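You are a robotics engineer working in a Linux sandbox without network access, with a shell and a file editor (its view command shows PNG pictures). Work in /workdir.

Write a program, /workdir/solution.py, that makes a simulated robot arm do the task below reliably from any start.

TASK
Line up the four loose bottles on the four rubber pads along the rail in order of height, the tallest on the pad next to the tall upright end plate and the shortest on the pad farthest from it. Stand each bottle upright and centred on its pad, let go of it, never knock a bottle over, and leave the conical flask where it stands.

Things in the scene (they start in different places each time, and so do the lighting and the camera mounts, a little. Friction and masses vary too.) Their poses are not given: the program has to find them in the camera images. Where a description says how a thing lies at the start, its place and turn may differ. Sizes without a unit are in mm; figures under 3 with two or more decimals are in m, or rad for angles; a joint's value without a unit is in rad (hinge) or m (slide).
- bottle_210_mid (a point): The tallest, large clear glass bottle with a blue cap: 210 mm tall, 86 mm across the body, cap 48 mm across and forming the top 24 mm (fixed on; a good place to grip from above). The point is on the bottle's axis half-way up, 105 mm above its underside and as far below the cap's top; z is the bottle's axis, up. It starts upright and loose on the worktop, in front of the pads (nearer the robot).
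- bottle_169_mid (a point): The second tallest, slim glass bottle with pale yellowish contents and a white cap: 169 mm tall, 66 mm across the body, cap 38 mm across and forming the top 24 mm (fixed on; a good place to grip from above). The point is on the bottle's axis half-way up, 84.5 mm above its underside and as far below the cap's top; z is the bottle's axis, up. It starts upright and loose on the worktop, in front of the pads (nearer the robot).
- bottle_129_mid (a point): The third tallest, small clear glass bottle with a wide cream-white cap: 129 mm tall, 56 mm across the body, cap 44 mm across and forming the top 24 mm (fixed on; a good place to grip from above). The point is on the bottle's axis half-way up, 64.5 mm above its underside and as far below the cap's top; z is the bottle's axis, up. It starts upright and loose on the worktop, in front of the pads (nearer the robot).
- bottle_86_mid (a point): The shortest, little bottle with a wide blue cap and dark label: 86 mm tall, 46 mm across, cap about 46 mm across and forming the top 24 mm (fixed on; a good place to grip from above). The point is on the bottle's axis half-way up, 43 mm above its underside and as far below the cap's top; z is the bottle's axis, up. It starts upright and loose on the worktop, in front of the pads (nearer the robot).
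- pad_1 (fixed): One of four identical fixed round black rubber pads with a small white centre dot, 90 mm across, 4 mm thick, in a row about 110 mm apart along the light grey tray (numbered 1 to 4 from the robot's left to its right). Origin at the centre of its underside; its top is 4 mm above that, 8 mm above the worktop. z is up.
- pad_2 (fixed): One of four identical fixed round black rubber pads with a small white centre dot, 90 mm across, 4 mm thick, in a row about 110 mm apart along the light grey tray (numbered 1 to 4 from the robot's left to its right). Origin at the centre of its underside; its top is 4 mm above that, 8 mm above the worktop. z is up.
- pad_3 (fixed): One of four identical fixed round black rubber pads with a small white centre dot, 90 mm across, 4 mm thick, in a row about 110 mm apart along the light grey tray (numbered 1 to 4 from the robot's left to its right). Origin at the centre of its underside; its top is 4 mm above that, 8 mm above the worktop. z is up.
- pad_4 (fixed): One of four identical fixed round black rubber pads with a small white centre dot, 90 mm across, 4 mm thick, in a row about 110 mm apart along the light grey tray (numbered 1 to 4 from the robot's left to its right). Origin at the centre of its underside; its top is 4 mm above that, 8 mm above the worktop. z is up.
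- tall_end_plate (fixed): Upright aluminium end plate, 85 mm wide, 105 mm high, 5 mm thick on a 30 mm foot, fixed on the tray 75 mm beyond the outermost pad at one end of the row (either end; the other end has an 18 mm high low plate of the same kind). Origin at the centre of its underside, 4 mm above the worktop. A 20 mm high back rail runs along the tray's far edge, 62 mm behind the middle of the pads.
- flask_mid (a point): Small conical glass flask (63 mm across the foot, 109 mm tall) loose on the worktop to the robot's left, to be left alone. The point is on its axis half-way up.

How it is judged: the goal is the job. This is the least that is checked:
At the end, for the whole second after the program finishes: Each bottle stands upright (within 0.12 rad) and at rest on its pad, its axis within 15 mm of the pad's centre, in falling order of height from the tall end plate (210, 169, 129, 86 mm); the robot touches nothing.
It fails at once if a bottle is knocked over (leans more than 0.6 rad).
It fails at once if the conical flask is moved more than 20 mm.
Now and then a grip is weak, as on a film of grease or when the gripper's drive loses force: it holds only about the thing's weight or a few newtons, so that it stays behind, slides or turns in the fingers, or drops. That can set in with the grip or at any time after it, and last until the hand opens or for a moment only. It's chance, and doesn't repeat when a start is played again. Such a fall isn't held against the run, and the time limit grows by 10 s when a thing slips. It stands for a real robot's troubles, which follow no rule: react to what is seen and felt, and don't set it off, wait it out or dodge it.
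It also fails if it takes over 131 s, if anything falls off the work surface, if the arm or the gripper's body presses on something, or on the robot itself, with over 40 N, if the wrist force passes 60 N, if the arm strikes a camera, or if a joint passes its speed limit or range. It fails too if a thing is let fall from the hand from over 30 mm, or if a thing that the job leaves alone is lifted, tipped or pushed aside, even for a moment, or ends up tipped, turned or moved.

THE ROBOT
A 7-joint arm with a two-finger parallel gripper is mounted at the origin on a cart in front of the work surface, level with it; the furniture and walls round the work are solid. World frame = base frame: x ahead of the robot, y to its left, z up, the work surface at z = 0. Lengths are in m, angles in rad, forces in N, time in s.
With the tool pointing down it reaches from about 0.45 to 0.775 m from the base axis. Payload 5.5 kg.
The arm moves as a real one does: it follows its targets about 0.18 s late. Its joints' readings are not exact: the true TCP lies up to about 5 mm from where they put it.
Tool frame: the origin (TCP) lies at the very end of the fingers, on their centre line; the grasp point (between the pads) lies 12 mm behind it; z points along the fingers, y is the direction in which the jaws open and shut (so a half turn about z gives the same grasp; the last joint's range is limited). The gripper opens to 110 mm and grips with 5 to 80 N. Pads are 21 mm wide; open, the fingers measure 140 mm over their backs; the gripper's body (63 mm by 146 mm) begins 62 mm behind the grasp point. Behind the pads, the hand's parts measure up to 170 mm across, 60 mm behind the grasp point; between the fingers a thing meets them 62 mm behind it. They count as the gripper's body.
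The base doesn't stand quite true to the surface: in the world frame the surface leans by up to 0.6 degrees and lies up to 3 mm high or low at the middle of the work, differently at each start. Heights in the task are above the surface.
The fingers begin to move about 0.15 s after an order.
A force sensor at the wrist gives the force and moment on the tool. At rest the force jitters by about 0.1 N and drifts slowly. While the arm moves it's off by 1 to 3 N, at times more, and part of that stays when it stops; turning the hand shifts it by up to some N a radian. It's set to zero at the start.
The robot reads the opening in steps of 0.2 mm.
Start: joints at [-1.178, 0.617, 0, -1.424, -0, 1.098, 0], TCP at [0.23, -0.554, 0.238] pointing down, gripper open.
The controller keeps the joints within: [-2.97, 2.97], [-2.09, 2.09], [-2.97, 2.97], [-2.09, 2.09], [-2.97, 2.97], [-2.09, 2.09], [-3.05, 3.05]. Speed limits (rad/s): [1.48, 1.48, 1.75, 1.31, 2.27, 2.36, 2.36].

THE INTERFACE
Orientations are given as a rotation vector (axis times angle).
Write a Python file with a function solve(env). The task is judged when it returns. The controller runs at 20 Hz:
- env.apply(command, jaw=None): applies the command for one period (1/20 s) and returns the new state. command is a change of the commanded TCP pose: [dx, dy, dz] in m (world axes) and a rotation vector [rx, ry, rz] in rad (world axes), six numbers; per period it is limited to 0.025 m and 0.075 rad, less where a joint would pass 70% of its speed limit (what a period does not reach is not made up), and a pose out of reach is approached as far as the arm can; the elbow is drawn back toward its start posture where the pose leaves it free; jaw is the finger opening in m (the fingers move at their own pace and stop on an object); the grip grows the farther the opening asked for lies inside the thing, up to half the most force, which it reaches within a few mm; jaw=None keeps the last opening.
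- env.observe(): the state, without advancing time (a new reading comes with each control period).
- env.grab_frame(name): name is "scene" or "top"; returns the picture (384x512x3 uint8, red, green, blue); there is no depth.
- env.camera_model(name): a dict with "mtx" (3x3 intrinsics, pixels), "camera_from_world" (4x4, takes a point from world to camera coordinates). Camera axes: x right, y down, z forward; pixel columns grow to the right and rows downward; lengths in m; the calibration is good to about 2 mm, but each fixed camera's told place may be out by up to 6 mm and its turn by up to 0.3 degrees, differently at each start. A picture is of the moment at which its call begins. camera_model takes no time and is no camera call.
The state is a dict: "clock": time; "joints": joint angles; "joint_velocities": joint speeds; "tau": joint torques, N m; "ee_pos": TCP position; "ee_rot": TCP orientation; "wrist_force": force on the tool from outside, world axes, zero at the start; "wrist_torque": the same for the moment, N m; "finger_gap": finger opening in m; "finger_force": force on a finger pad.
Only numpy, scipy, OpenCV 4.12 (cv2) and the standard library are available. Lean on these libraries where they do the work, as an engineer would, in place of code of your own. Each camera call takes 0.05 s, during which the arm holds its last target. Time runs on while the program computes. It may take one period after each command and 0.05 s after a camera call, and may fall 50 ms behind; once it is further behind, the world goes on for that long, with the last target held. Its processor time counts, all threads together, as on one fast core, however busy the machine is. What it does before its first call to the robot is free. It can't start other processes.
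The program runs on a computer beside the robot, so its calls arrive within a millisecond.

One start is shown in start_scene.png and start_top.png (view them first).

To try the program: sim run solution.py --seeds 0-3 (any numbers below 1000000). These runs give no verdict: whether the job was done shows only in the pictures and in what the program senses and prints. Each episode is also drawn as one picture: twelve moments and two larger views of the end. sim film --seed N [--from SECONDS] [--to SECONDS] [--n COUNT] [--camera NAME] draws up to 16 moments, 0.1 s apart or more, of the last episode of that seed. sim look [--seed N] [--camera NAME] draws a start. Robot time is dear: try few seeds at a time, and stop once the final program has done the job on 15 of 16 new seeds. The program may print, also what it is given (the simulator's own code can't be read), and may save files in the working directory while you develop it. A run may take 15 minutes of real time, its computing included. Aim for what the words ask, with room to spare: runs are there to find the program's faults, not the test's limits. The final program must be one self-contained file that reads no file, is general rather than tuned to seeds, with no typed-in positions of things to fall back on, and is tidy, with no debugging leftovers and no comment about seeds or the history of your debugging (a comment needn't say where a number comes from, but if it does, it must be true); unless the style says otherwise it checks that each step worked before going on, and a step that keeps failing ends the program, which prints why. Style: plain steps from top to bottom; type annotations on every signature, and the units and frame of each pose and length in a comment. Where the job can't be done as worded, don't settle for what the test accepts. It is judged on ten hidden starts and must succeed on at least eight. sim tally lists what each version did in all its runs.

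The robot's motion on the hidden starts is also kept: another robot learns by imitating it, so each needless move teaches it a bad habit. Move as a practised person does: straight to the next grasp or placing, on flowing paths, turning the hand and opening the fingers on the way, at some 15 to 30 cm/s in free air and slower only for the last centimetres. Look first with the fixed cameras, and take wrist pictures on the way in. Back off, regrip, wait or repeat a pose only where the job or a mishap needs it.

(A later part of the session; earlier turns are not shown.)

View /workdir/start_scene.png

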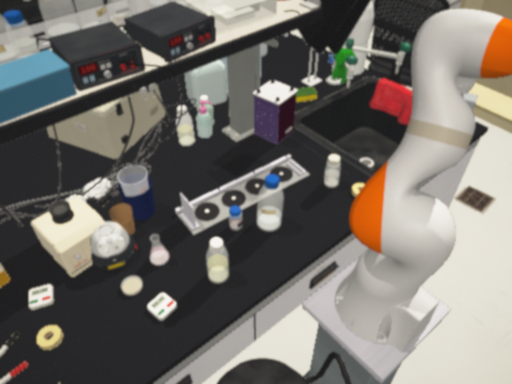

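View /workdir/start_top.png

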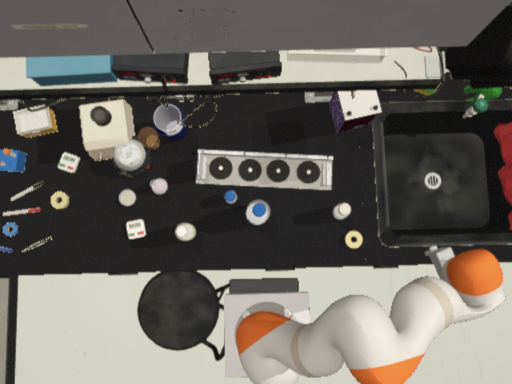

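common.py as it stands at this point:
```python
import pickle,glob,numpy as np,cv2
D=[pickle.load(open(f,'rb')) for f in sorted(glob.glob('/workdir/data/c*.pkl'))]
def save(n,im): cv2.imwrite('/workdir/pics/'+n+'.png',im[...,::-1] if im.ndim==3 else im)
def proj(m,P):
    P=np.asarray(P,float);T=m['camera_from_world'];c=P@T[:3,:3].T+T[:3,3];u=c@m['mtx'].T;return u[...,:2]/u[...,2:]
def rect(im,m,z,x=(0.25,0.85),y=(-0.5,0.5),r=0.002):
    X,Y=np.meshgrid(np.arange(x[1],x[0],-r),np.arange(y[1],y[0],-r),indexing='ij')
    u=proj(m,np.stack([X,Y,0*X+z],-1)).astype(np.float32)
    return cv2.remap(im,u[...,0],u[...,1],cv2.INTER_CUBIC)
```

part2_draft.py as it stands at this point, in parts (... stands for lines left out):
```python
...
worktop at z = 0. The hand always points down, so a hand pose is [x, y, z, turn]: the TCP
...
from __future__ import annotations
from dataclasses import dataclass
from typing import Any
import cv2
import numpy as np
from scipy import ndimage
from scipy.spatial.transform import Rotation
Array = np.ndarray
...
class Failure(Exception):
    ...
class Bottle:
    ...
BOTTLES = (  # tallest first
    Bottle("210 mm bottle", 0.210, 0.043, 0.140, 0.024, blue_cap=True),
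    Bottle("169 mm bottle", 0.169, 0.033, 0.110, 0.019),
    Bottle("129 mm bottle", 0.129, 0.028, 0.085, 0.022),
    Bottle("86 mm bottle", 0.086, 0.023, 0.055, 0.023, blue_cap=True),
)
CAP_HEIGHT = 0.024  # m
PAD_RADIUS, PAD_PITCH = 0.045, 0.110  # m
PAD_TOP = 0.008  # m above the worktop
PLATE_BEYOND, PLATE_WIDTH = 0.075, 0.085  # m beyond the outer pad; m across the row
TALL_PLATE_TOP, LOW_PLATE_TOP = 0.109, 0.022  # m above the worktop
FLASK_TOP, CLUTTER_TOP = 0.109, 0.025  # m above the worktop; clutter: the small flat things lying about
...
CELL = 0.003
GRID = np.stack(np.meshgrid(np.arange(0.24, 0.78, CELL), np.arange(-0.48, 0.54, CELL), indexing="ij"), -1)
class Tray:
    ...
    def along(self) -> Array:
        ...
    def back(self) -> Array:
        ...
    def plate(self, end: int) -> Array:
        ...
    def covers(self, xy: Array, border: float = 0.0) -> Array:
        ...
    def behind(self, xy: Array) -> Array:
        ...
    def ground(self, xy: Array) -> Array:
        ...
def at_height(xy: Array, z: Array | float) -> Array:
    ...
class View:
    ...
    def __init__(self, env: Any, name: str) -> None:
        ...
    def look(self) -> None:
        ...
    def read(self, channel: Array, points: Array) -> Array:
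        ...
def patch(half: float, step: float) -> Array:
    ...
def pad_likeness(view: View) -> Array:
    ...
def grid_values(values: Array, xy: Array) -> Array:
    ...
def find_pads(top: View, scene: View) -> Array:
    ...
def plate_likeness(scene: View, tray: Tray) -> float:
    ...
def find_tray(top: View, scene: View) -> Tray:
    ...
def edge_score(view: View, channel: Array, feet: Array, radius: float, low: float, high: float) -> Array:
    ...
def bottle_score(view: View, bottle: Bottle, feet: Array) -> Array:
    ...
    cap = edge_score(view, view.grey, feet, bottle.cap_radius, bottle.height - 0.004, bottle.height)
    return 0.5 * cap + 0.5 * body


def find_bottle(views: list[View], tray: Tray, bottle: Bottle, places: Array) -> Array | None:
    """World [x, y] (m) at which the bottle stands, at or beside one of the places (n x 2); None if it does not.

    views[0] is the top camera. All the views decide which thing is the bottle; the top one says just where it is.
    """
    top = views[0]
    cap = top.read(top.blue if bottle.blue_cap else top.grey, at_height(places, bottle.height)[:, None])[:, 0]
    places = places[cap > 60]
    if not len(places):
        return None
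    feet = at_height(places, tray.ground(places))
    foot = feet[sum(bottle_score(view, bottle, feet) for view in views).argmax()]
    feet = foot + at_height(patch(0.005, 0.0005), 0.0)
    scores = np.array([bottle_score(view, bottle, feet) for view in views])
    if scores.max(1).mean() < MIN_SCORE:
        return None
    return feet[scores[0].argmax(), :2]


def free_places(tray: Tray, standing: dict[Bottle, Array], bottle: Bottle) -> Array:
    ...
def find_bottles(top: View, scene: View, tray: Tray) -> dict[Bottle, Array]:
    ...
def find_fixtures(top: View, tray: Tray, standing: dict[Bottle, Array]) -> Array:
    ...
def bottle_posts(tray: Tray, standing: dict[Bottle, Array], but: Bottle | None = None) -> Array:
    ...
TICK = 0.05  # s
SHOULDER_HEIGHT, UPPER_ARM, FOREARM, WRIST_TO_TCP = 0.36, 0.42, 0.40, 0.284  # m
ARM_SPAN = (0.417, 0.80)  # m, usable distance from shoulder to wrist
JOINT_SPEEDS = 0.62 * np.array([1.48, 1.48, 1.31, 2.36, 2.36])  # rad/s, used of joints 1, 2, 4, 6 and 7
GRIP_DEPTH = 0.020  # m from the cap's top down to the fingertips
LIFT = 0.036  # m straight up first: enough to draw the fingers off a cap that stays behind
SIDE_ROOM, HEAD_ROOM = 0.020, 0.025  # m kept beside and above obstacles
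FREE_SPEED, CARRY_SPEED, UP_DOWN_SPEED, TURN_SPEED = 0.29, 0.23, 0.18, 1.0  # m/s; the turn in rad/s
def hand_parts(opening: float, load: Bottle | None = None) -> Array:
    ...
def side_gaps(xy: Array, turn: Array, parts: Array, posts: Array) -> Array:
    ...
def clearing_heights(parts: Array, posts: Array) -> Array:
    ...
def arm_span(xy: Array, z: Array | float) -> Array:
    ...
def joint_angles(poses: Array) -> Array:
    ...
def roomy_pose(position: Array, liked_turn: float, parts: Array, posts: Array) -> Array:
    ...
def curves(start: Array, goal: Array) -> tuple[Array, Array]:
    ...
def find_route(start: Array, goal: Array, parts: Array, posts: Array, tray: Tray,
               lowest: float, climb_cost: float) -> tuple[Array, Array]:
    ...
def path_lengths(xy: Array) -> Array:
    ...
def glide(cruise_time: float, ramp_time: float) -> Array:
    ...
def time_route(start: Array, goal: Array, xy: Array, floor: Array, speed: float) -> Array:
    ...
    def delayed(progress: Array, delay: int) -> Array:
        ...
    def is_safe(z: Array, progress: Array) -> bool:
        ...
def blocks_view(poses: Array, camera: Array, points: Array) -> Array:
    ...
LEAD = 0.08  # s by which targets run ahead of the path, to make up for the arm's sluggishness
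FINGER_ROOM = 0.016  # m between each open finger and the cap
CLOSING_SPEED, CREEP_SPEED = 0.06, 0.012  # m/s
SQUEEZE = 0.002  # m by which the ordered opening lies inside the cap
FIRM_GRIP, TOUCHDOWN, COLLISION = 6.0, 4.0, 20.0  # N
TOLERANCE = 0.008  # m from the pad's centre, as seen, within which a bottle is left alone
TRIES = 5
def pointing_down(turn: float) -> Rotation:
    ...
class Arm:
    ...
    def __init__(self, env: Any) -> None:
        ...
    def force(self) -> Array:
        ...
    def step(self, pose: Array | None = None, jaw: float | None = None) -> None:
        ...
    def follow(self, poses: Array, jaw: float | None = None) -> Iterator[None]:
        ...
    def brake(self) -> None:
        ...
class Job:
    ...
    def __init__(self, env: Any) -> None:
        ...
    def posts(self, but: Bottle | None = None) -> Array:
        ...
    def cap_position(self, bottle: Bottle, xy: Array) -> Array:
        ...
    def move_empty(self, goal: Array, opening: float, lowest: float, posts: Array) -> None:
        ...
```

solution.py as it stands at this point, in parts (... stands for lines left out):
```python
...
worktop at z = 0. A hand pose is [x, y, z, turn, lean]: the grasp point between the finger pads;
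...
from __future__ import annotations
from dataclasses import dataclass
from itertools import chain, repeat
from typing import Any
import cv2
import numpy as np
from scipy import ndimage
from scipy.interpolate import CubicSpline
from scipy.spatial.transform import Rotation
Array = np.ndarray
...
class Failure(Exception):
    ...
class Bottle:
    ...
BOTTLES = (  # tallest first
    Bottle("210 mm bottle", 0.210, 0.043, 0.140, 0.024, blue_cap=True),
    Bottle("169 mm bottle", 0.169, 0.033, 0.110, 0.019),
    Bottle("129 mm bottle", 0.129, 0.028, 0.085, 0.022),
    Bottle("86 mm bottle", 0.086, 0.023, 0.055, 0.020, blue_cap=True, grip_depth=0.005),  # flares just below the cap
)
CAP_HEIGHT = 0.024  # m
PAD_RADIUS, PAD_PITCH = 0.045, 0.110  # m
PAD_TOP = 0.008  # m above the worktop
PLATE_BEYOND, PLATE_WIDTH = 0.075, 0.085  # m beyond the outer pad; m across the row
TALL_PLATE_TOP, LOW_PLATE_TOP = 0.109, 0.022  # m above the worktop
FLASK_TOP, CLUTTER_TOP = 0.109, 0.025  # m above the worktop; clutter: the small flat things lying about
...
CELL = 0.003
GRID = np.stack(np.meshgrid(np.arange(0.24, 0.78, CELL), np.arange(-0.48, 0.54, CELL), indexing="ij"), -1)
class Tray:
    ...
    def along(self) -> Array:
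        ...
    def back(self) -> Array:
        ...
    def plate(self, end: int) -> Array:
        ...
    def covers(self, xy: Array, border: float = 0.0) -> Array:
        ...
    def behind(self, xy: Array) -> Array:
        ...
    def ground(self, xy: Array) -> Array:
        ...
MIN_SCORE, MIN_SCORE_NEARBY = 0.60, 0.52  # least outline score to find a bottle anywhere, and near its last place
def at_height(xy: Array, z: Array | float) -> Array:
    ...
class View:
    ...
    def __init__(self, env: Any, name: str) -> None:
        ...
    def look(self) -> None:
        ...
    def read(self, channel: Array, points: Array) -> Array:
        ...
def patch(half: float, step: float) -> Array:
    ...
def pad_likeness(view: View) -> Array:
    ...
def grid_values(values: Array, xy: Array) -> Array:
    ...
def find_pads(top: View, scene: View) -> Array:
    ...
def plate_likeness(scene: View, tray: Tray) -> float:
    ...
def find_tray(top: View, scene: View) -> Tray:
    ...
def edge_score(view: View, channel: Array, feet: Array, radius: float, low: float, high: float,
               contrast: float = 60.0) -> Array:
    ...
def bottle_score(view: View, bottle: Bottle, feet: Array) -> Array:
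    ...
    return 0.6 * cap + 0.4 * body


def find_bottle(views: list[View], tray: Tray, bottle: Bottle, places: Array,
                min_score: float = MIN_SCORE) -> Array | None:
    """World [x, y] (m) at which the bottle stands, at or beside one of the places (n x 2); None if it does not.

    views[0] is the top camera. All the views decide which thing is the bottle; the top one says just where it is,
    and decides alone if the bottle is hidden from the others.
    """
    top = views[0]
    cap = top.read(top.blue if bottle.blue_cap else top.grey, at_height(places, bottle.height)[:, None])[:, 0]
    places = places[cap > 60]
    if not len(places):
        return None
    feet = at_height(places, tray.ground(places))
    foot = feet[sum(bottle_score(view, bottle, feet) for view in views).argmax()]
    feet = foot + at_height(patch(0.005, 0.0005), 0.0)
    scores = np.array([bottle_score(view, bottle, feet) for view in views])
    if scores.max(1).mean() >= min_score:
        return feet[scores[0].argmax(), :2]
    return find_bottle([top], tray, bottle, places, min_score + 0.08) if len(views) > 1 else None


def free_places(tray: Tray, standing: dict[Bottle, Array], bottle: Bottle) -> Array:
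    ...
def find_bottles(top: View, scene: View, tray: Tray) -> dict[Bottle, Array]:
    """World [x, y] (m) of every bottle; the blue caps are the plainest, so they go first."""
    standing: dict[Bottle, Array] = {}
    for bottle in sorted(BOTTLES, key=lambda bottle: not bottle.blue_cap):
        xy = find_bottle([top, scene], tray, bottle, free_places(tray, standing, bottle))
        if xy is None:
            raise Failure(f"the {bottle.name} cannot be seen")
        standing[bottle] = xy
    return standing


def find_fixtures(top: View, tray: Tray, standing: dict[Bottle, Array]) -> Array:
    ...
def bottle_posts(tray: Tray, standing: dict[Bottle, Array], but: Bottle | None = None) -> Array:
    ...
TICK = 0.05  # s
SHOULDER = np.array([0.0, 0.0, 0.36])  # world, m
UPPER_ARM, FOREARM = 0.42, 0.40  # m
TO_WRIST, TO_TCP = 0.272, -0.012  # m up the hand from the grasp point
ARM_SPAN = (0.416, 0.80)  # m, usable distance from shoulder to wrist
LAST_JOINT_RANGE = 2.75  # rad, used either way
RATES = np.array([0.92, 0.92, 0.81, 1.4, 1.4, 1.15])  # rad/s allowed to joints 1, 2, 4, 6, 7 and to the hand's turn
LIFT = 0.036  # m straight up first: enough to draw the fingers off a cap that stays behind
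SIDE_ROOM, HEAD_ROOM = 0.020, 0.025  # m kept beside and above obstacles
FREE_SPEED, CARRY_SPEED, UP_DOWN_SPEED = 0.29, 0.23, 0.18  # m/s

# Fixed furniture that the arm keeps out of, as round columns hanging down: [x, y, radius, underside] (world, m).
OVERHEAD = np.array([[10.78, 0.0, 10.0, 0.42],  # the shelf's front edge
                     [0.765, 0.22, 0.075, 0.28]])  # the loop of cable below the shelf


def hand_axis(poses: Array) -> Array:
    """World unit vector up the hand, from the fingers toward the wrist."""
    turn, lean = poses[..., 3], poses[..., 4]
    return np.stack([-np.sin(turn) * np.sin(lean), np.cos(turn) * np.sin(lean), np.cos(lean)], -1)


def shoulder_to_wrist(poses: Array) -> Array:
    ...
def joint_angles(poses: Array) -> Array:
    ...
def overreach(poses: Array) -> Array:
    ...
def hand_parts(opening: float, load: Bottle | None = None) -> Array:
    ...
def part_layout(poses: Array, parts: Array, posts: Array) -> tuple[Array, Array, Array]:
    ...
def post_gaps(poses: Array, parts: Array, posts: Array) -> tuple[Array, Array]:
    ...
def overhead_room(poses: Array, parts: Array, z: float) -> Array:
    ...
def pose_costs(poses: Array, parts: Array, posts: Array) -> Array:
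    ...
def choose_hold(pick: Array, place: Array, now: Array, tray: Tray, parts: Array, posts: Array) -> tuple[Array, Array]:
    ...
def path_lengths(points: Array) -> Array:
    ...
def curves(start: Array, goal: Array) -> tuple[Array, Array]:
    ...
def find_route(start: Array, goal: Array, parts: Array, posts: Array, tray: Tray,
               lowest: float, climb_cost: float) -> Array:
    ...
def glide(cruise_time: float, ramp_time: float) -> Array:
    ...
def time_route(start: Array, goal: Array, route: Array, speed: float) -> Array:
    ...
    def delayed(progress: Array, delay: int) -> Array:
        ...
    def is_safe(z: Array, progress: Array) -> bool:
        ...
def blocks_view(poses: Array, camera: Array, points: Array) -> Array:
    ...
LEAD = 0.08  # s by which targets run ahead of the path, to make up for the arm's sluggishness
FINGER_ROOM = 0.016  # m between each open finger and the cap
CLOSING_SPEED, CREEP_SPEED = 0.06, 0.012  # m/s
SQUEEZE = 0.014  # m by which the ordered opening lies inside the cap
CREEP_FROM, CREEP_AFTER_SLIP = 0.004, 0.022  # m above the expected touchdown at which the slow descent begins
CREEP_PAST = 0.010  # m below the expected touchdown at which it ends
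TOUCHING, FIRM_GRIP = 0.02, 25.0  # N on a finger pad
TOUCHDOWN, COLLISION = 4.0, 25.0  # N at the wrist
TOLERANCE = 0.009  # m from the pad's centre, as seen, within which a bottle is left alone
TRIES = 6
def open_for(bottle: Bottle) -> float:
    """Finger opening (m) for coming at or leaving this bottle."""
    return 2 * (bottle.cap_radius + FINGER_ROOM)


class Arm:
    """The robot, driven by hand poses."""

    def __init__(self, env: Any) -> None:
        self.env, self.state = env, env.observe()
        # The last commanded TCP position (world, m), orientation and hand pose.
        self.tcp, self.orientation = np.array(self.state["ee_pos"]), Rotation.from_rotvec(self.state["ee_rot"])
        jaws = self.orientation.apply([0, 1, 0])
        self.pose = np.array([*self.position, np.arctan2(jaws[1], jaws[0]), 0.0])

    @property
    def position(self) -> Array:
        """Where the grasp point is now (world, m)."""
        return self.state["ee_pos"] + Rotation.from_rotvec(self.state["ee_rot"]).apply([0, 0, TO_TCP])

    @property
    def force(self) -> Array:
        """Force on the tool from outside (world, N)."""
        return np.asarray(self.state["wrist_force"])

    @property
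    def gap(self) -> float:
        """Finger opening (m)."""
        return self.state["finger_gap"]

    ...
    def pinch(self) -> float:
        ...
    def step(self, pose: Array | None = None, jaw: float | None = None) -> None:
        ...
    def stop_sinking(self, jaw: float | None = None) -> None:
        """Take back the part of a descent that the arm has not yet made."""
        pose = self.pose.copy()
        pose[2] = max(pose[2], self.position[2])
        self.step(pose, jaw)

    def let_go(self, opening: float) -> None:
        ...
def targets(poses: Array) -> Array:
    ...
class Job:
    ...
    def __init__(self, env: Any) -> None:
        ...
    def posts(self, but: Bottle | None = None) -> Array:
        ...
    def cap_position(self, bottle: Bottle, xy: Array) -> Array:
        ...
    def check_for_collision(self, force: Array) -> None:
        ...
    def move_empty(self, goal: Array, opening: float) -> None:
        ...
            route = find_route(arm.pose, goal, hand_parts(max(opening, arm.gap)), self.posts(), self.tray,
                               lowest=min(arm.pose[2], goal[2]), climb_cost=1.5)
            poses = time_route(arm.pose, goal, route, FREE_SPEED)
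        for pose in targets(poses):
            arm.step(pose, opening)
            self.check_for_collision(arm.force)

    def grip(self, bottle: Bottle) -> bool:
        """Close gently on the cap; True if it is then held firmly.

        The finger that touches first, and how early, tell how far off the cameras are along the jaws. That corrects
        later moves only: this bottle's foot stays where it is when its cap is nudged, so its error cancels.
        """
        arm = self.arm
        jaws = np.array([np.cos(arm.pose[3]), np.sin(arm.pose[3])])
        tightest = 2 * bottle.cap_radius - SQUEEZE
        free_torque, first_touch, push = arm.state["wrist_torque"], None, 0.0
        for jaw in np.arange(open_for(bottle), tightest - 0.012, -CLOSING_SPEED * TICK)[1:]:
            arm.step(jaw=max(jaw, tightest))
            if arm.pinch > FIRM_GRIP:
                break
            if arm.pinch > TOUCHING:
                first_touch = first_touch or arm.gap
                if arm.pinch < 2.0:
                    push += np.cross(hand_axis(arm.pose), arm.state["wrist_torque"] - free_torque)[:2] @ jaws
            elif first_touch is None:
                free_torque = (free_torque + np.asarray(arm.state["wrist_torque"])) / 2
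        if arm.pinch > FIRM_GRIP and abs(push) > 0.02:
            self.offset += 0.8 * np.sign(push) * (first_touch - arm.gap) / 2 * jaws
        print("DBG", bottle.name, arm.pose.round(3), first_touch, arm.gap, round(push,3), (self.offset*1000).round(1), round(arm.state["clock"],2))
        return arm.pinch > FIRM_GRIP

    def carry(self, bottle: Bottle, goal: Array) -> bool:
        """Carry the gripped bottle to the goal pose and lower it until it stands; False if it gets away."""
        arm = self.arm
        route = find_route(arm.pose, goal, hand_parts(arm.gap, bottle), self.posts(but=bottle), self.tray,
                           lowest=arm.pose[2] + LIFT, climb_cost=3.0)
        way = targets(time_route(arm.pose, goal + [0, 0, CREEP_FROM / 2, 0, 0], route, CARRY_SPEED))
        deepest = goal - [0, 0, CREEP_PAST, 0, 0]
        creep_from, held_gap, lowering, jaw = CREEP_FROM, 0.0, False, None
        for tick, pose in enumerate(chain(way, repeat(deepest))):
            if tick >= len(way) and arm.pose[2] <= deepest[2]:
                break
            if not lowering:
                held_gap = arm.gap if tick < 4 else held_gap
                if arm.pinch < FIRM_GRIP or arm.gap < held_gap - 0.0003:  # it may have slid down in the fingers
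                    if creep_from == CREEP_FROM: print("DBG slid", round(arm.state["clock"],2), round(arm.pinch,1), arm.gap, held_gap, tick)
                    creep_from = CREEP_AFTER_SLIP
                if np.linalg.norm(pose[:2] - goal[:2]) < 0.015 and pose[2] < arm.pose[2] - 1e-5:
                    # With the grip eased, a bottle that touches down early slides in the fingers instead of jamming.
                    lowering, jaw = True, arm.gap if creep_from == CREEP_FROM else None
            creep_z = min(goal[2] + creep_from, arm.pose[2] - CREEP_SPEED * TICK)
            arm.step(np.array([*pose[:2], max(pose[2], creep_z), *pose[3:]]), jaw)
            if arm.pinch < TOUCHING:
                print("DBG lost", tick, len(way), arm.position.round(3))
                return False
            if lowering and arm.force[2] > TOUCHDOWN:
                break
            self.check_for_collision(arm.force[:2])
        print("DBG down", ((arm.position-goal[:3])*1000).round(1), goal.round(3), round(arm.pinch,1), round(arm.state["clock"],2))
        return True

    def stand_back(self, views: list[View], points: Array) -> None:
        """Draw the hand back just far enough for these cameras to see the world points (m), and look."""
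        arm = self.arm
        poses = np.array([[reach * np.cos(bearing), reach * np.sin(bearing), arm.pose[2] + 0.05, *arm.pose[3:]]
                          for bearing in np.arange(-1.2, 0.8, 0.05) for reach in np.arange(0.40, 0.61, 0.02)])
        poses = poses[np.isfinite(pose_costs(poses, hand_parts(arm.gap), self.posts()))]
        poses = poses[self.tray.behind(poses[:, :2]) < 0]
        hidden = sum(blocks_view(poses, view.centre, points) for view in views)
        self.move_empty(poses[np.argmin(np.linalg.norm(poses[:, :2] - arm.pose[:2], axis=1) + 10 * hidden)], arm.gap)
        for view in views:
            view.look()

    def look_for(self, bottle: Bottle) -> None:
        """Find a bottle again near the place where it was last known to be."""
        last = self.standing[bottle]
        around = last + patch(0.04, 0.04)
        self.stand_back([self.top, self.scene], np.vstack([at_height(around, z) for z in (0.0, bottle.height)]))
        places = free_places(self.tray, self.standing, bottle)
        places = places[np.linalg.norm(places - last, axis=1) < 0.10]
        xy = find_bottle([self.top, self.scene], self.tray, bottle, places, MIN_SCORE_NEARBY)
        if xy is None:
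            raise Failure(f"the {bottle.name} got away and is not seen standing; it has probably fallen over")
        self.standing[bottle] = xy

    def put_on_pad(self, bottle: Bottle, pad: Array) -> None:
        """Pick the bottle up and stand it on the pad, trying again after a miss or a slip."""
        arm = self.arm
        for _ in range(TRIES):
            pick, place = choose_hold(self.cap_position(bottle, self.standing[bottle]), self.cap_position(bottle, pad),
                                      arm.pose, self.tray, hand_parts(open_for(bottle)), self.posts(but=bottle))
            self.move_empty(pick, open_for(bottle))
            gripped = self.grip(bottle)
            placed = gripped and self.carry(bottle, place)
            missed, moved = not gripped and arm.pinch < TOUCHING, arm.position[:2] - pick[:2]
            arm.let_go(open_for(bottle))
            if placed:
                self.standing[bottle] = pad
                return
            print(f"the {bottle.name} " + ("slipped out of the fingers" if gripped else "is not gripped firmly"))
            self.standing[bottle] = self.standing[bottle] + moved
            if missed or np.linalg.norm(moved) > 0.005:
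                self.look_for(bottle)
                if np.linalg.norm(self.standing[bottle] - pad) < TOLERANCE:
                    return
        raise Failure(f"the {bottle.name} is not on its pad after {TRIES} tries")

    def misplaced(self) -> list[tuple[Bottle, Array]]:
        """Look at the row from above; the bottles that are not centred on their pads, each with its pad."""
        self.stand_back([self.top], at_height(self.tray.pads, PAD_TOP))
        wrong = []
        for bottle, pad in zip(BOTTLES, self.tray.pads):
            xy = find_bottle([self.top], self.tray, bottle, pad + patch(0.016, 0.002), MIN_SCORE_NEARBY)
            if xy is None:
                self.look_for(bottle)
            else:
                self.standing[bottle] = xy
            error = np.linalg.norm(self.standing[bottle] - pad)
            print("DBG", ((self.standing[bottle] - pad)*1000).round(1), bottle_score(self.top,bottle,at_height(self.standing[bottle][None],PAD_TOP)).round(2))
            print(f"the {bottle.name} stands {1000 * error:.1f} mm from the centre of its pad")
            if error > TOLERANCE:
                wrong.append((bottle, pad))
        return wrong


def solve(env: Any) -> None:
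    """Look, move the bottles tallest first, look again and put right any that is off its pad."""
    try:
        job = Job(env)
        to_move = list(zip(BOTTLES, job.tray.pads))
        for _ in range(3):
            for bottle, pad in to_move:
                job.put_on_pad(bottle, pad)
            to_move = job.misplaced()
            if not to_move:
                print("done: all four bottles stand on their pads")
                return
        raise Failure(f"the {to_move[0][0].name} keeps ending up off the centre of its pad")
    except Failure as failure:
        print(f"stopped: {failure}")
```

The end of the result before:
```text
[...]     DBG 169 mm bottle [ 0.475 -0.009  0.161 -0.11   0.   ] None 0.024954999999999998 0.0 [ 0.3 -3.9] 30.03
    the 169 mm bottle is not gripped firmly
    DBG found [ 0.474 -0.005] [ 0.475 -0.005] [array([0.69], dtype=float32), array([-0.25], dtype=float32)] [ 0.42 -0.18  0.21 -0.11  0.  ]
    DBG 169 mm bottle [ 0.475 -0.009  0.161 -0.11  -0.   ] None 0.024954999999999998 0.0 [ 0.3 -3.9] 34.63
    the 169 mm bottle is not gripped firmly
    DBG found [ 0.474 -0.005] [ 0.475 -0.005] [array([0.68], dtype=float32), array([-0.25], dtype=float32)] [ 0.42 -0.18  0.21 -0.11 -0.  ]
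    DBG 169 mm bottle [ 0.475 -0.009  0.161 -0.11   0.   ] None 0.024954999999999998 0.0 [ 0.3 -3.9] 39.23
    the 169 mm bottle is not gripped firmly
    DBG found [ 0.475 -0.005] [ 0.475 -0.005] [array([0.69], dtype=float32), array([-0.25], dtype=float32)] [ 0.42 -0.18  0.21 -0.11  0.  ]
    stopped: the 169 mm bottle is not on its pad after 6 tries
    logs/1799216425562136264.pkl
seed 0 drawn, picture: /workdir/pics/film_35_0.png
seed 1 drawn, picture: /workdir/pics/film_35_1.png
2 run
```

```bash
cd /workdir; sim film --seed 1 --from 16.0 --to 17.5 --n 12; python3 -c "
from common import *
o=[]
for f in ('1799216383753492622','1799216425562136264'):
  L=pickle.load(open('logs/%s.pkl'%f,'rb'))
  o.append(np.hstack([cv2.resize(im[120:250,170:330] if n=='top' else im[150:280,160:320],None,fx=6,fy=6,interpolation=cv2.INTER_CUBIC) for n,k,im in L['pics'][-2:]]))
save('m',np.vstack(o))"; ls -t pics | head -3
```

View /workdir/pics/m.png

View /workdir/pics/part_2_1.png

```text
picture: /workdir/pics/part_2_1.png
m.png
part_2_1.png
film_35_1.png
```

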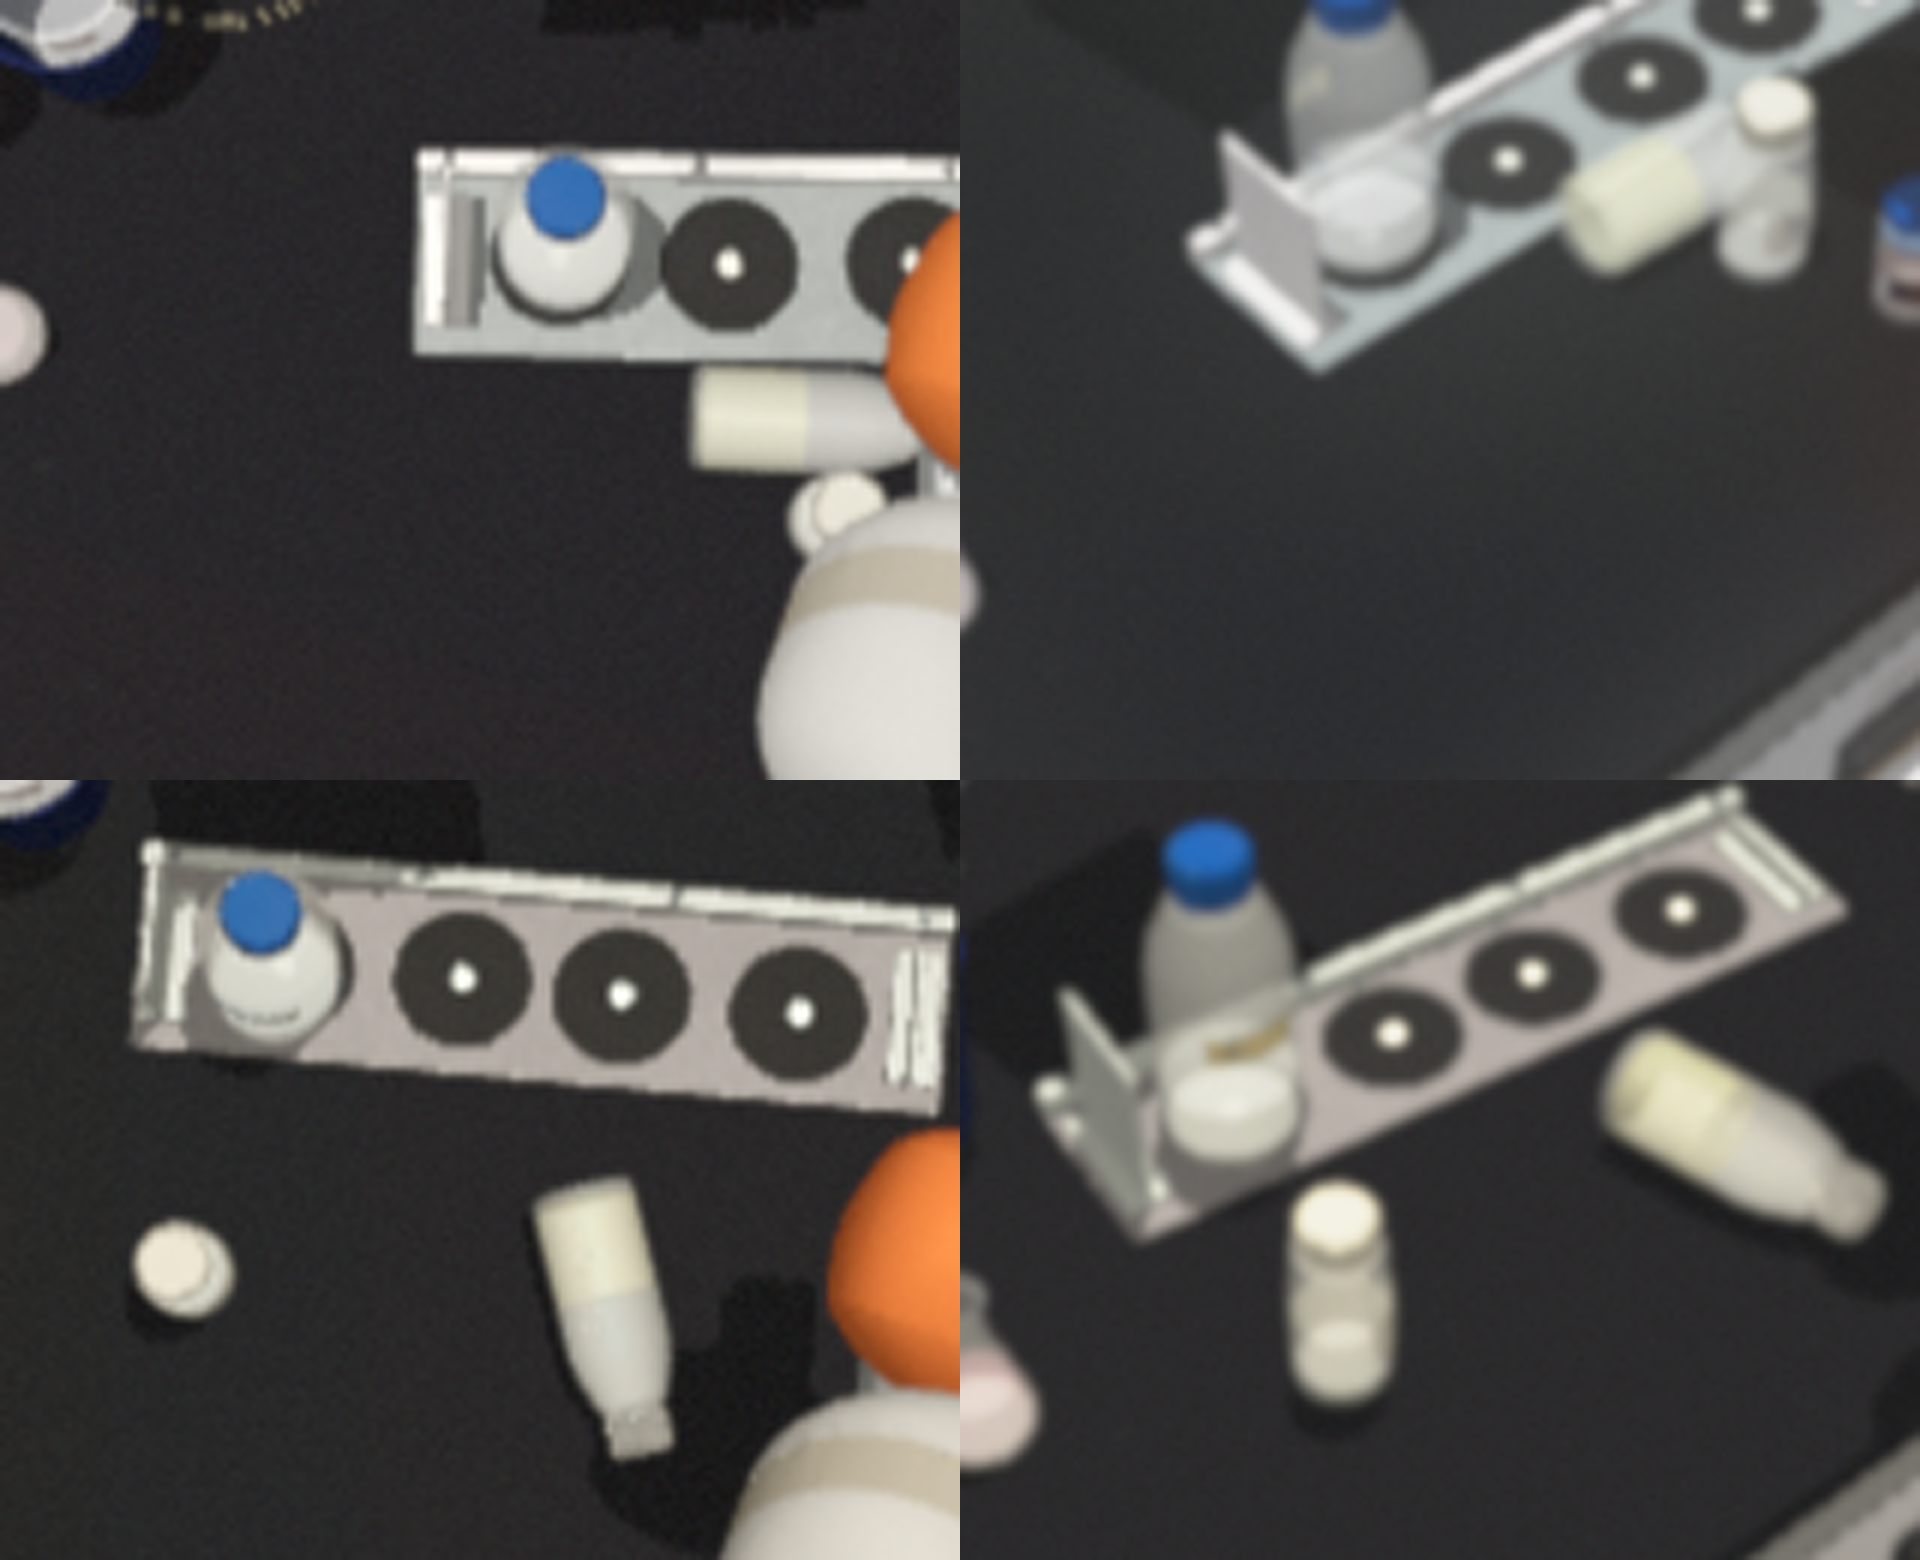

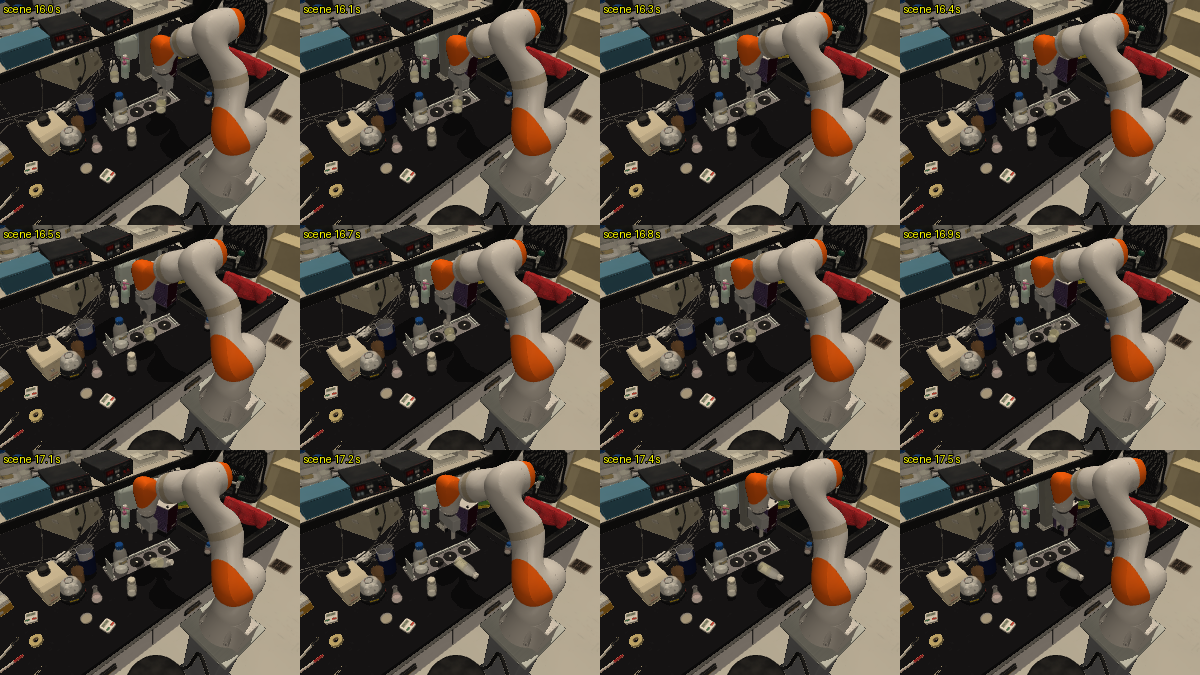

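```bash
cd /workdir; python3 - <<'E'
import re
s=open('solution.py').read()
def rep(a,b):
    global s
    assert s.count(a)==1,a
    s=s.replace(a,b)
rep("""the top one says just where it is,
    and decides alone if the bottle is hidden from the others.
""","""the top one says just where it is.
""")
rep("""    if scores.max(1).mean() >= min_score:
        return feet[scores[0].argmax(), :2]
    return find_bottle([top], tray, bottle, places, min_score + 0.08) if len(views) > 1 else None""","""    return feet[scores[0].argmax(), :2] if scores.max(1).mean() >= min_score else None""")
rep("""        xy = find_bottle([top, scene], tray, bottle, free_places(tray, standing, bottle))
""","""        places = free_places(tray, standing, bottle)
        xy = find_bottle([top, scene], tray, bottle, places)
        if xy is None:  # it may be hidden from the side
            xy = find_bottle([top], tray, bottle, places)
""")
a=s.index("    def grip(self");b=s.index("def solve(")
s=s[:a]+'''    def grip(self, bottle: Bottle) -> bool:
        """Close gently on the cap; True if it is then held firmly.

        The finger that touches first, and how early, tell how far off the cameras are along the jaws. That corrects
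        later moves only: this bottle's foot stays where it is when its cap is nudged, so its error cancels.
        """
        arm = self.arm
        jaws = np.array([np.cos(arm.pose[3]), np.sin(arm.pose[3])])
        tightest = 2 * bottle.cap_radius - SQUEEZE
        free_torque, first_touch, push = arm.torque, 0.0, 0.0
        for jaw in np.arange(open_for(bottle), tightest - 0.012, -CLOSING_SPEED * TICK)[1:]:
            arm.step(jaw=max(jaw, tightest))
            if arm.pinch > FIRM_GRIP:
                break
            if arm.pinch > TOUCHING:
                first_touch = max(first_touch, arm.gap)
                if arm.pinch < 2.0:  # only one finger touches
                    push += np.cross(hand_axis(arm.pose), arm.torque - free_torque)[:2] @ jaws
            elif not first_touch:
                free_torque = (free_torque + arm.torque) / 2
        if arm.pinch <= FIRM_GRIP:
            return False
        if abs(push) > 0.02:
            self.offset += 0.8 * np.sign(push) * (first_touch - arm.gap) / 2 * jaws
        arm.step(jaw=tightest)
        return True

    def put_back(self, start: Array) -> None:
        """Break off a lift and lower the bottle slowly to where it stood, gripped at the start pose."""
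        arm = self.arm
        for z in np.arange(arm.position[2], start[2], -CREEP_SPEED * TICK):
            arm.step(with_z(arm.pose, z))
            if arm.force[2] > TOUCHDOWN or arm.pinch < TOUCHING:
                break

    def carry(self, bottle: Bottle, goal: Array) -> bool:
        """Carry the gripped bottle to the goal pose and lower it until it stands; False if the grip fails."""
        arm = self.arm
        start, held_gap = arm.pose, arm.gap
        route = find_route(start, goal, hand_parts(held_gap, bottle), self.posts(but=bottle), self.tray,
                           lowest=start[2] + LIFT, climb_cost=3.0)
        way = targets(time_route(start, with_z(goal, goal[2] + CREEP_FROM / 2), route, CARRY_SPEED))
        deepest = with_z(goal, goal[2] - CREEP_PAST)
        slid, lowering, jaw = False, False, None
        for pose in chain(way, repeat(deepest)):
            if not lowering:
                if arm.pinch < FIRM_GRIP and np.linalg.norm(arm.pose[:3] - start[:3]) < LIFT * 2 / 3:
                    self.put_back(start)
                    return False
                slid |= arm.pinch < FIRM_GRIP or arm.gap < held_gap - 0.0003  # the caps narrow toward the top
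                lowering = np.linalg.norm(pose[:2] - goal[:2]) < 0.015 and pose[2] < arm.pose[2] - 1e-5
                if lowering and not slid:
                    jaw = arm.gap  # an eased grip lets the bottle yield if it touches down early all the same
            creep_z = min(goal[2] + (CREEP_AFTER_SLIP if slid else CREEP_FROM), arm.pose[2] - CREEP_SPEED * TICK)
            arm.step(with_z(pose, max(pose[2], creep_z)), jaw)
            if arm.pinch < TOUCHING:
                return False
            if lowering and (arm.force[2] > TOUCHDOWN or arm.pose[2] <= deepest[2]):
                return True
            self.check_for_collision(arm.force[:2])

    def stand_back(self, views: list[View], points: Array) -> list[View]:
        """Draw the hand back just far enough for the cameras to see the world points (m), and look.

        Returns the first camera and those of the others whose view is clear.
        """
        arm = self.arm
        poses = np.array([[reach * np.cos(bearing), reach * np.sin(bearing), arm.pose[2] + 0.05, *arm.pose[3:]]
                          for bearing in np.arange(-1.2, 0.8, 0.05) for reach in np.arange(0.40, 0.61, 0.02)])
        cramped = pose_costs(poses, hand_parts(arm.gap), self.posts()) + 100 * (self.tray.behind(poses[:, :2]) > 0)
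        hidden = np.array([blocks_view(poses, view.centre, points) for view in views])
        best = np.argmin(np.linalg.norm(poses[:, :2] - arm.pose[:2], axis=1) + cramped + 10 * (hidden[0] + hidden.sum(0)))
        self.move_empty(poses[best], arm.gap)
        clear = [view for view, blocked in zip(views, hidden[:, best]) if view is views[0] or not blocked]
        for view in clear:
            view.look()
        return clear

    def look_for(self, bottle: Bottle) -> None:
        """Find a bottle again near the place where it was last known to be."""
        last = self.standing[bottle]
        around = np.vstack([at_height(last + patch(0.03, 0.03), z) for z in (0.0, bottle.height)])
        views = self.stand_back([self.top, self.scene], around)
        places = free_places(self.tray, self.standing, bottle)
        xy = find_bottle(views, self.tray, bottle, places[np.linalg.norm(places - last, axis=1) < 0.08], MIN_SCORE_NEARBY)
        if xy is None:
            raise Failure(f"the {bottle.name} is no longer seen standing; it has probably fallen over")
        self.standing[bottle] = xy

    def put_on_pad(self, bottle: Bottle, pad: Array) -> None:
        """Pick the bottle up and stand it on the pad, trying again after a miss or a slip."""
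        arm, opening = self.arm, open_for(bottle)
        for _ in range(TRIES):
            pick, place = choose_hold(self.cap_position(bottle, self.standing[bottle]), self.cap_position(bottle, pad),
                                      arm.pose, self.tray, hand_parts(opening), self.posts(but=bottle))
            self.move_empty(pick, opening)
            gripped = self.grip(bottle)
            missed = arm.pinch < TOUCHING
            placed = gripped and self.carry(bottle, place)
            moved = arm.position[:2] - pick[:2]
            arm.let_go(opening)
            if placed:
                self.standing[bottle] = pad
                return
            print(f"the hand missed the {bottle.name}" if missed else f"the grip on the {bottle.name} gave way")
            self.standing[bottle] = self.standing[bottle] + moved
            if missed or np.linalg.norm(moved) > 0.005:
                self.look_for(bottle)
                if np.linalg.norm(self.standing[bottle] - pad) < TOLERANCE:
                    return
        raise Failure(f"the {bottle.name} is not on its pad after {TRIES} tries")

    def misplaced(self) -> list[tuple[Bottle, Array]]:
        """Look at the row; the bottles that are not centred on their pads, each with its pad."""
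        self.stand_back([self.top], at_height(self.tray.pads, PAD_TOP))
        seen = [find_bottle([self.top], self.tray, bottle, pad + patch(0.016, 0.002), MIN_SCORE_NEARBY)
                for bottle, pad in zip(BOTTLES, self.tray.pads)]
        wrong = []
        for bottle, pad, xy in zip(BOTTLES, self.tray.pads, seen):
            if xy is None:
                self.look_for(bottle)
            else:
                self.standing[bottle] = xy
            error = np.linalg.norm(self.standing[bottle] - pad)
            print(f"the {bottle.name} stands {1000 * error:.1f} mm from the centre of its pad")
            if error > TOLERANCE:
                wrong.append((bottle, pad))
        return wrong


'''+s[b:]
rep('''    @property
    def gap(self)''','''    @property
    def torque(self) -> Array:
        """Moment on the tool from outside (world, N m)."""
        return np.asarray(self.state["wrist_torque"])

    @property
    def gap(self)''')
rep('''        pose = self.pose.copy()
        pose[2] = max(pose[2], self.position[2])
        self.step(pose, jaw)''','''        self.step(with_z(self.pose, max(self.pose[2], self.position[2])), jaw)''')
rep('''def hand_axis(''','''def with_z(pose: Array, z: float) -> Array:
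    """The same hand pose at another height (world, m)."""
    return np.array([*pose[:2], z, *pose[3:]])


def hand_axis(''')
open('solution.py','w').write(s)
E
grep -n DBG solution.py; awk 'length>120{print FILENAME": "FNR": "length}' solution.py; cat solution.py | sed -n '1,260p'
```

```text
solution.py: 287: 123
solution.py: 330: 121
solution.py: 634: 122
solution.py: 714: 122
solution.py: 727: 122
"""Line up four bottles on the pads of the tray, the tallest next to the tall end plate.

Units are m, rad, N and s. Positions are in the world (base) frame: x ahead, y left, z up,
worktop at z = 0. A hand pose is [x, y, z, turn, lean]: the grasp point between the finger pads;
the level direction in which the jaws open, counted about z from the world x axis; and the hand's
tilt from straight down about that direction, positive when the wrist moves to the left of it.
"""
from __future__ import annotations

from dataclasses import dataclass
from itertools import chain, repeat
from typing import Any

import cv2
import numpy as np
from scipy import ndimage
from scipy.interpolate import CubicSpline
from scipy.spatial.transform import Rotation

Array = np.ndarray
cv2.setNumThreads(1)


class Failure(Exception):
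    """The job cannot go on; the message says why."""


# ---------------------------------------------------------------- the things

@dataclass(frozen=True)
class Bottle:
    """A bottle's shape. Lengths in m, heights above its underside."""
    name: str
    height: float
    radius: float
    shoulder: float  # height at which the body starts to narrow
    cap_radius: float
    blue_cap: bool = False
    grip_depth: float = 0.008  # from the cap's top down to the grasp point


BOTTLES = (  # tallest first
    Bottle("210 mm bottle", 0.210, 0.043, 0.140, 0.024, blue_cap=True),
    Bottle("169 mm bottle", 0.169, 0.033, 0.110, 0.019),
    Bottle("129 mm bottle", 0.129, 0.028, 0.085, 0.022),
    Bottle("86 mm bottle", 0.086, 0.023, 0.055, 0.020, blue_cap=True, grip_depth=0.005),  # flares just below the cap
)
CAP_HEIGHT = 0.024  # m
PAD_RADIUS, PAD_PITCH = 0.045, 0.110  # m
PAD_TOP = 0.008  # m above the worktop
PLATE_BEYOND, PLATE_WIDTH = 0.075, 0.085  # m beyond the outer pad; m across the row
TALL_PLATE_TOP, LOW_PLATE_TOP = 0.109, 0.022  # m above the worktop
FLASK_TOP, CLUTTER_TOP = 0.109, 0.025  # m above the worktop; clutter: the small flat things lying about

# The part of the worktop that is searched, as a grid of world [x, y] in m.
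CELL = 0.003
GRID = np.stack(np.meshgrid(np.arange(0.24, 0.78, CELL), np.arange(-0.48, 0.54, CELL), indexing="ij"), -1)


@dataclass
class Tray:
    """The row of pads. World [x, y] in m."""
    pads: Array  # 4 x 2, the pad next to the tall plate first

    @property
    def along(self) -> Array:
        """Unit vector from the tall plate toward the low one."""
        span = self.pads[-1] - self.pads[0]
        return span / np.linalg.norm(span)

    @property
    def back(self) -> Array:
        """Unit vector across the row, away from the robot."""
        across = np.array([-self.along[1], self.along[0]])
        return across * np.sign(across[0])

    def plate(self, end: int) -> Array:
        """Centre of the tall (end = 0) or the low (end = -1) plate."""
        middle = self.pads.mean(0)
        reach = (self.pads[end] - middle) @ self.along
        return middle + (reach + np.sign(reach) * PLATE_BEYOND) * self.along

    def covers(self, xy: Array, border: float = 0.0) -> Array:
        """Whether the points lie over the tray, widened by border (m)."""
        offset = xy - (self.plate(0) + self.plate(-1)) / 2
        half_length = np.linalg.norm(self.plate(0) - self.plate(-1)) / 2 + 0.015
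        return (abs(offset @ self.along) < half_length + border) & (abs(offset @ self.back) < 0.068 + border)

    def behind(self, xy: Array) -> Array:
        """How far (m) the points lie behind the row of pads."""
        return (xy - self.pads.mean(0)) @ self.back

    def ground(self, xy: Array) -> Array:
        """Height (m) at which a bottle standing at xy has its underside."""
        return np.where(self.covers(xy), PAD_TOP, 0.0)


# ---------------------------------------------------------------- seeing

MIN_SCORE, MIN_SCORE_NEARBY = 0.60, 0.52  # least outline score to find a bottle anywhere, and near its last place


def at_height(xy: Array, z: Array | float) -> Array:
    """World points from [x, y] and z (m)."""
    return np.concatenate([xy, np.broadcast_to(z, xy.shape[:-1])[..., None]], -1)


class View:
    """A fixed camera and its latest picture, read at world points."""

    def __init__(self, env: Any, name: str) -> None:
        model = env.camera_model(name)
        self.env, self.name = env, name
        self.projection = np.asarray(model["mtx"]) @ np.asarray(model["camera_from_world"])[:3]
        self.centre = np.linalg.inv(model["camera_from_world"])[:3, 3]  # world, m
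        self.shift = np.zeros(3)  # world, m: how far off this camera sees things
        self.look()

    def look(self) -> None:
        """Take a new picture and keep its brightness and its blueness."""
        red, green, blue = cv2.split(self.env.grab_frame(self.name).astype(np.float32))
        self.grey = (red + green + blue) / 3
        self.blue = 250 * np.maximum(blue - red, 0) / (blue + red + 40)

    def read(self, channel: Array, points: Array) -> Array:
        """Values of a picture channel at world points (rows x columns x 3, m)."""
        pixels = (points + self.shift) @ self.projection[:, :3].T + self.projection[:, 3]
        pixels = (pixels[..., :2] / pixels[..., 2:]).astype(np.float32)
        return cv2.remap(channel, pixels, None, cv2.INTER_LINEAR, borderMode=cv2.BORDER_REPLICATE)


def patch(half: float, step: float) -> Array:
    """A square grid of [x, y] offsets (m) round zero, as a list."""
    ticks = np.arange(-half, half + step / 2, step)
    return np.stack(np.meshgrid(ticks, ticks, indexing="ij"), -1).reshape(-1, 2)


def pad_likeness(view: View) -> Array:
    """For each GRID cell, the correlation with a dark disc on a light tray with a light dot."""
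    half = 17
    distance = CELL * np.hypot(*np.mgrid[-half:half + 1, -half:half + 1])
    light = np.clip((distance - PAD_RADIUS) / CELL + 0.5, 0, 1) + np.clip((0.007 - distance) / CELL + 0.5, 0, 1)
    plan = view.read(view.grey, at_height(GRID, PAD_TOP))
    return np.pad(cv2.matchTemplate(plan, light.astype(np.float32), cv2.TM_CCOEFF_NORMED), half)


def grid_values(values: Array, xy: Array) -> Array:
    """Values on GRID, smoothly interpolated at world [x, y] (m)."""
    return ndimage.map_coordinates(values, np.moveaxis((xy - GRID[0, 0]) / CELL, -1, 0), order=3)


def find_pads(top: View, scene: View) -> Array:
    """The pad centres (4 x 2, world, m). Also brings the two cameras into agreement on them."""
    likeness = pad_likeness(top)
    peaks = np.argwhere((likeness == ndimage.maximum_filter(likeness, 25)) & (likeness > 0.55))
    peaks = peaks[np.argsort(-likeness[tuple(peaks.T)])[:4]]
    if len(peaks) < 4:
        raise Failure(f"only {len(peaks)} of the four pads can be seen")
    around = GRID[tuple(peaks.T)][:, None] + patch(CELL, 0.0003)
    pads = around[range(4), grid_values(likeness, around).argmax(1)]
    pads = pads[np.argsort(pads[:, 1])]
    if np.abs(np.linalg.norm(np.diff(pads, axis=0), axis=1) - PAD_PITCH).max() > 0.03:
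        raise Failure("the pads seen do not form a row")

    # The cameras' calibration errors are independent and alike in size, so each gets half the blame.
    shifts = patch(0.03, 0.0005)
    agreement = np.maximum(grid_values(pad_likeness(scene), pads[:, None] + shifts), 0) ** 3
    shift = shifts[agreement.sum(0).argmax()]
    top.shift[:2], scene.shift[:2] = -shift / 2, shift / 2
    return pads + shift / 2


def plate_likeness(scene: View, tray: Tray) -> float:
    """How well an even, sharp-edged face shows where this tray has its tall plate."""
    across, up = np.meshgrid(np.linspace(-1, 1, 15) * (PLATE_WIDTH / 2 - 0.008),
                             np.linspace(0.045, TALL_PLATE_TOP - 0.010, 12))
    face = at_height(tray.plate(0) + across[..., None] * tray.back, up)
    sideways = np.append(0.016 * tray.back, 0)
    inside = scene.read(scene.grey, face)
    steps = np.concatenate([inside[-1] - scene.read(scene.grey, face + [0, 0, 0.022])[-1],
                            inside[:, -1] - scene.read(scene.grey, face + sideways)[:, -1],
                            inside[:, 0] - scene.read(scene.grey, face - sideways)[:, 0]])
    evenness = np.mean(abs(inside - np.median(inside)) < 12)
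    return float(np.tanh(abs(steps) / 25).mean() * evenness)


def find_tray(top: View, scene: View) -> Tray:
    """The pads, ordered from the end at which the tall plate stands."""
    pads = find_pads(top, scene)
    return max(Tray(pads), Tray(pads[::-1]), key=lambda tray: plate_likeness(scene, tray))


def edge_score(view: View, channel: Array, feet: Array, radius: float, low: float, high: float,
               contrast: float = 60.0) -> Array:
    """How much brighter (up to 1) the channel is just inside the outline of an upright cylinder than just outside.

    feet: n x 3 world points; the cylinder reaches from low to high (m) above each of them.
    A step of contrast (picture levels) counts as a clear edge.
    """
    bearing = np.arange(-23, 24, 2) / 24 * np.pi  # counted from the side that faces the camera
    z = np.where(np.cos(bearing) > 0, low, high)
    if view.name == "scene" and high - low > CAP_HEIGHT:
        bearing = np.append(bearing, np.repeat([np.pi / 2, -np.pi / 2], 6))
        z = np.append(z, np.tile(np.linspace(low, high, 6), 2))
    to_camera = view.centre - feet
    bearing = bearing + np.arctan2(to_camera[:, 1:2], to_camera[:, :1])
    outward = at_height(np.stack([np.cos(bearing), np.sin(bearing)], -1), 0.0)
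    axis = feet[:, None] + np.outer(z, [0, 0, 1])
    inside, outside = (view.read(channel, axis + (radius + step) * outward) for step in (-0.004, 0.004))
    return np.tanh((inside - outside) / contrast).mean(1)


def bottle_score(view: View, bottle: Bottle, feet: Array) -> Array:
    """How well (up to 1) the bottle's outline fits the picture when it stands at each of the world points."""
    body = edge_score(view, view.grey, feet, bottle.radius, 0.003, bottle.shoulder)
    if bottle.blue_cap:
        cap = edge_score(view, view.blue, feet, bottle.cap_radius, bottle.height - CAP_HEIGHT + 0.004, bottle.height)
        return 0.75 * cap + 0.25 * body
    cap = edge_score(view, view.grey, feet, bottle.cap_radius, bottle.height - 0.004, bottle.height, contrast=20.0)
    return 0.6 * cap + 0.4 * body


def find_bottle(views: list[View], tray: Tray, bottle: Bottle, places: Array,
                min_score: float = MIN_SCORE) -> Array | None:
    """World [x, y] (m) at which the bottle stands, at or beside one of the places (n x 2); None if it does not.

    views[0] is the top camera. All the views decide which thing is the bottle; the top one says just where it is.
    """
    top = views[0]
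    cap = top.read(top.blue if bottle.blue_cap else top.grey, at_height(places, bottle.height)[:, None])[:, 0]
    places = places[cap > 60]
    if not len(places):
        return None
    feet = at_height(places, tray.ground(places))
    foot = feet[sum(bottle_score(view, bottle, feet) for view in views).argmax()]
    feet = foot + at_height(patch(0.005, 0.0005), 0.0)
    scores = np.array([bottle_score(view, bottle, feet) for view in views])
    return feet[scores[0].argmax(), :2] if scores.max(1).mean() >= min_score else None


def free_places(tray: Tray, standing: dict[Bottle, Array], bottle: Bottle) -> Array:
    """The places (n x 2, world, m) on and in front of the tray where the other bottles leave room for this one."""
    places = GRID[::2, ::2].reshape(-1, 2)
    places = places[tray.behind(places) < PAD_RADIUS]
    for other, xy in standing.items():
        if other != bottle:
            places = places[np.linalg.norm(places - xy, axis=1) > bottle.radius + other.radius - 0.010]
    return places


def find_bottles(top: View, scene: View, tray: Tray) -> dict[Bottle, Array]:
    """World [x, y] (m) of every bottle; the blue caps are the plainest, so they go first."""
    standing: dict[Bottle, Array] = {}
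    for bottle in sorted(BOTTLES, key=lambda bottle: not bottle.blue_cap):
        places = free_places(tray, standing, bottle)
        xy = find_bottle([top, scene], tray, bottle, places)
        if xy is None:  # it may be hidden from the side
            xy = find_bottle([top], tray, bottle, places)
        if xy is None:
            raise Failure(f"the {bottle.name} cannot be seen")
```

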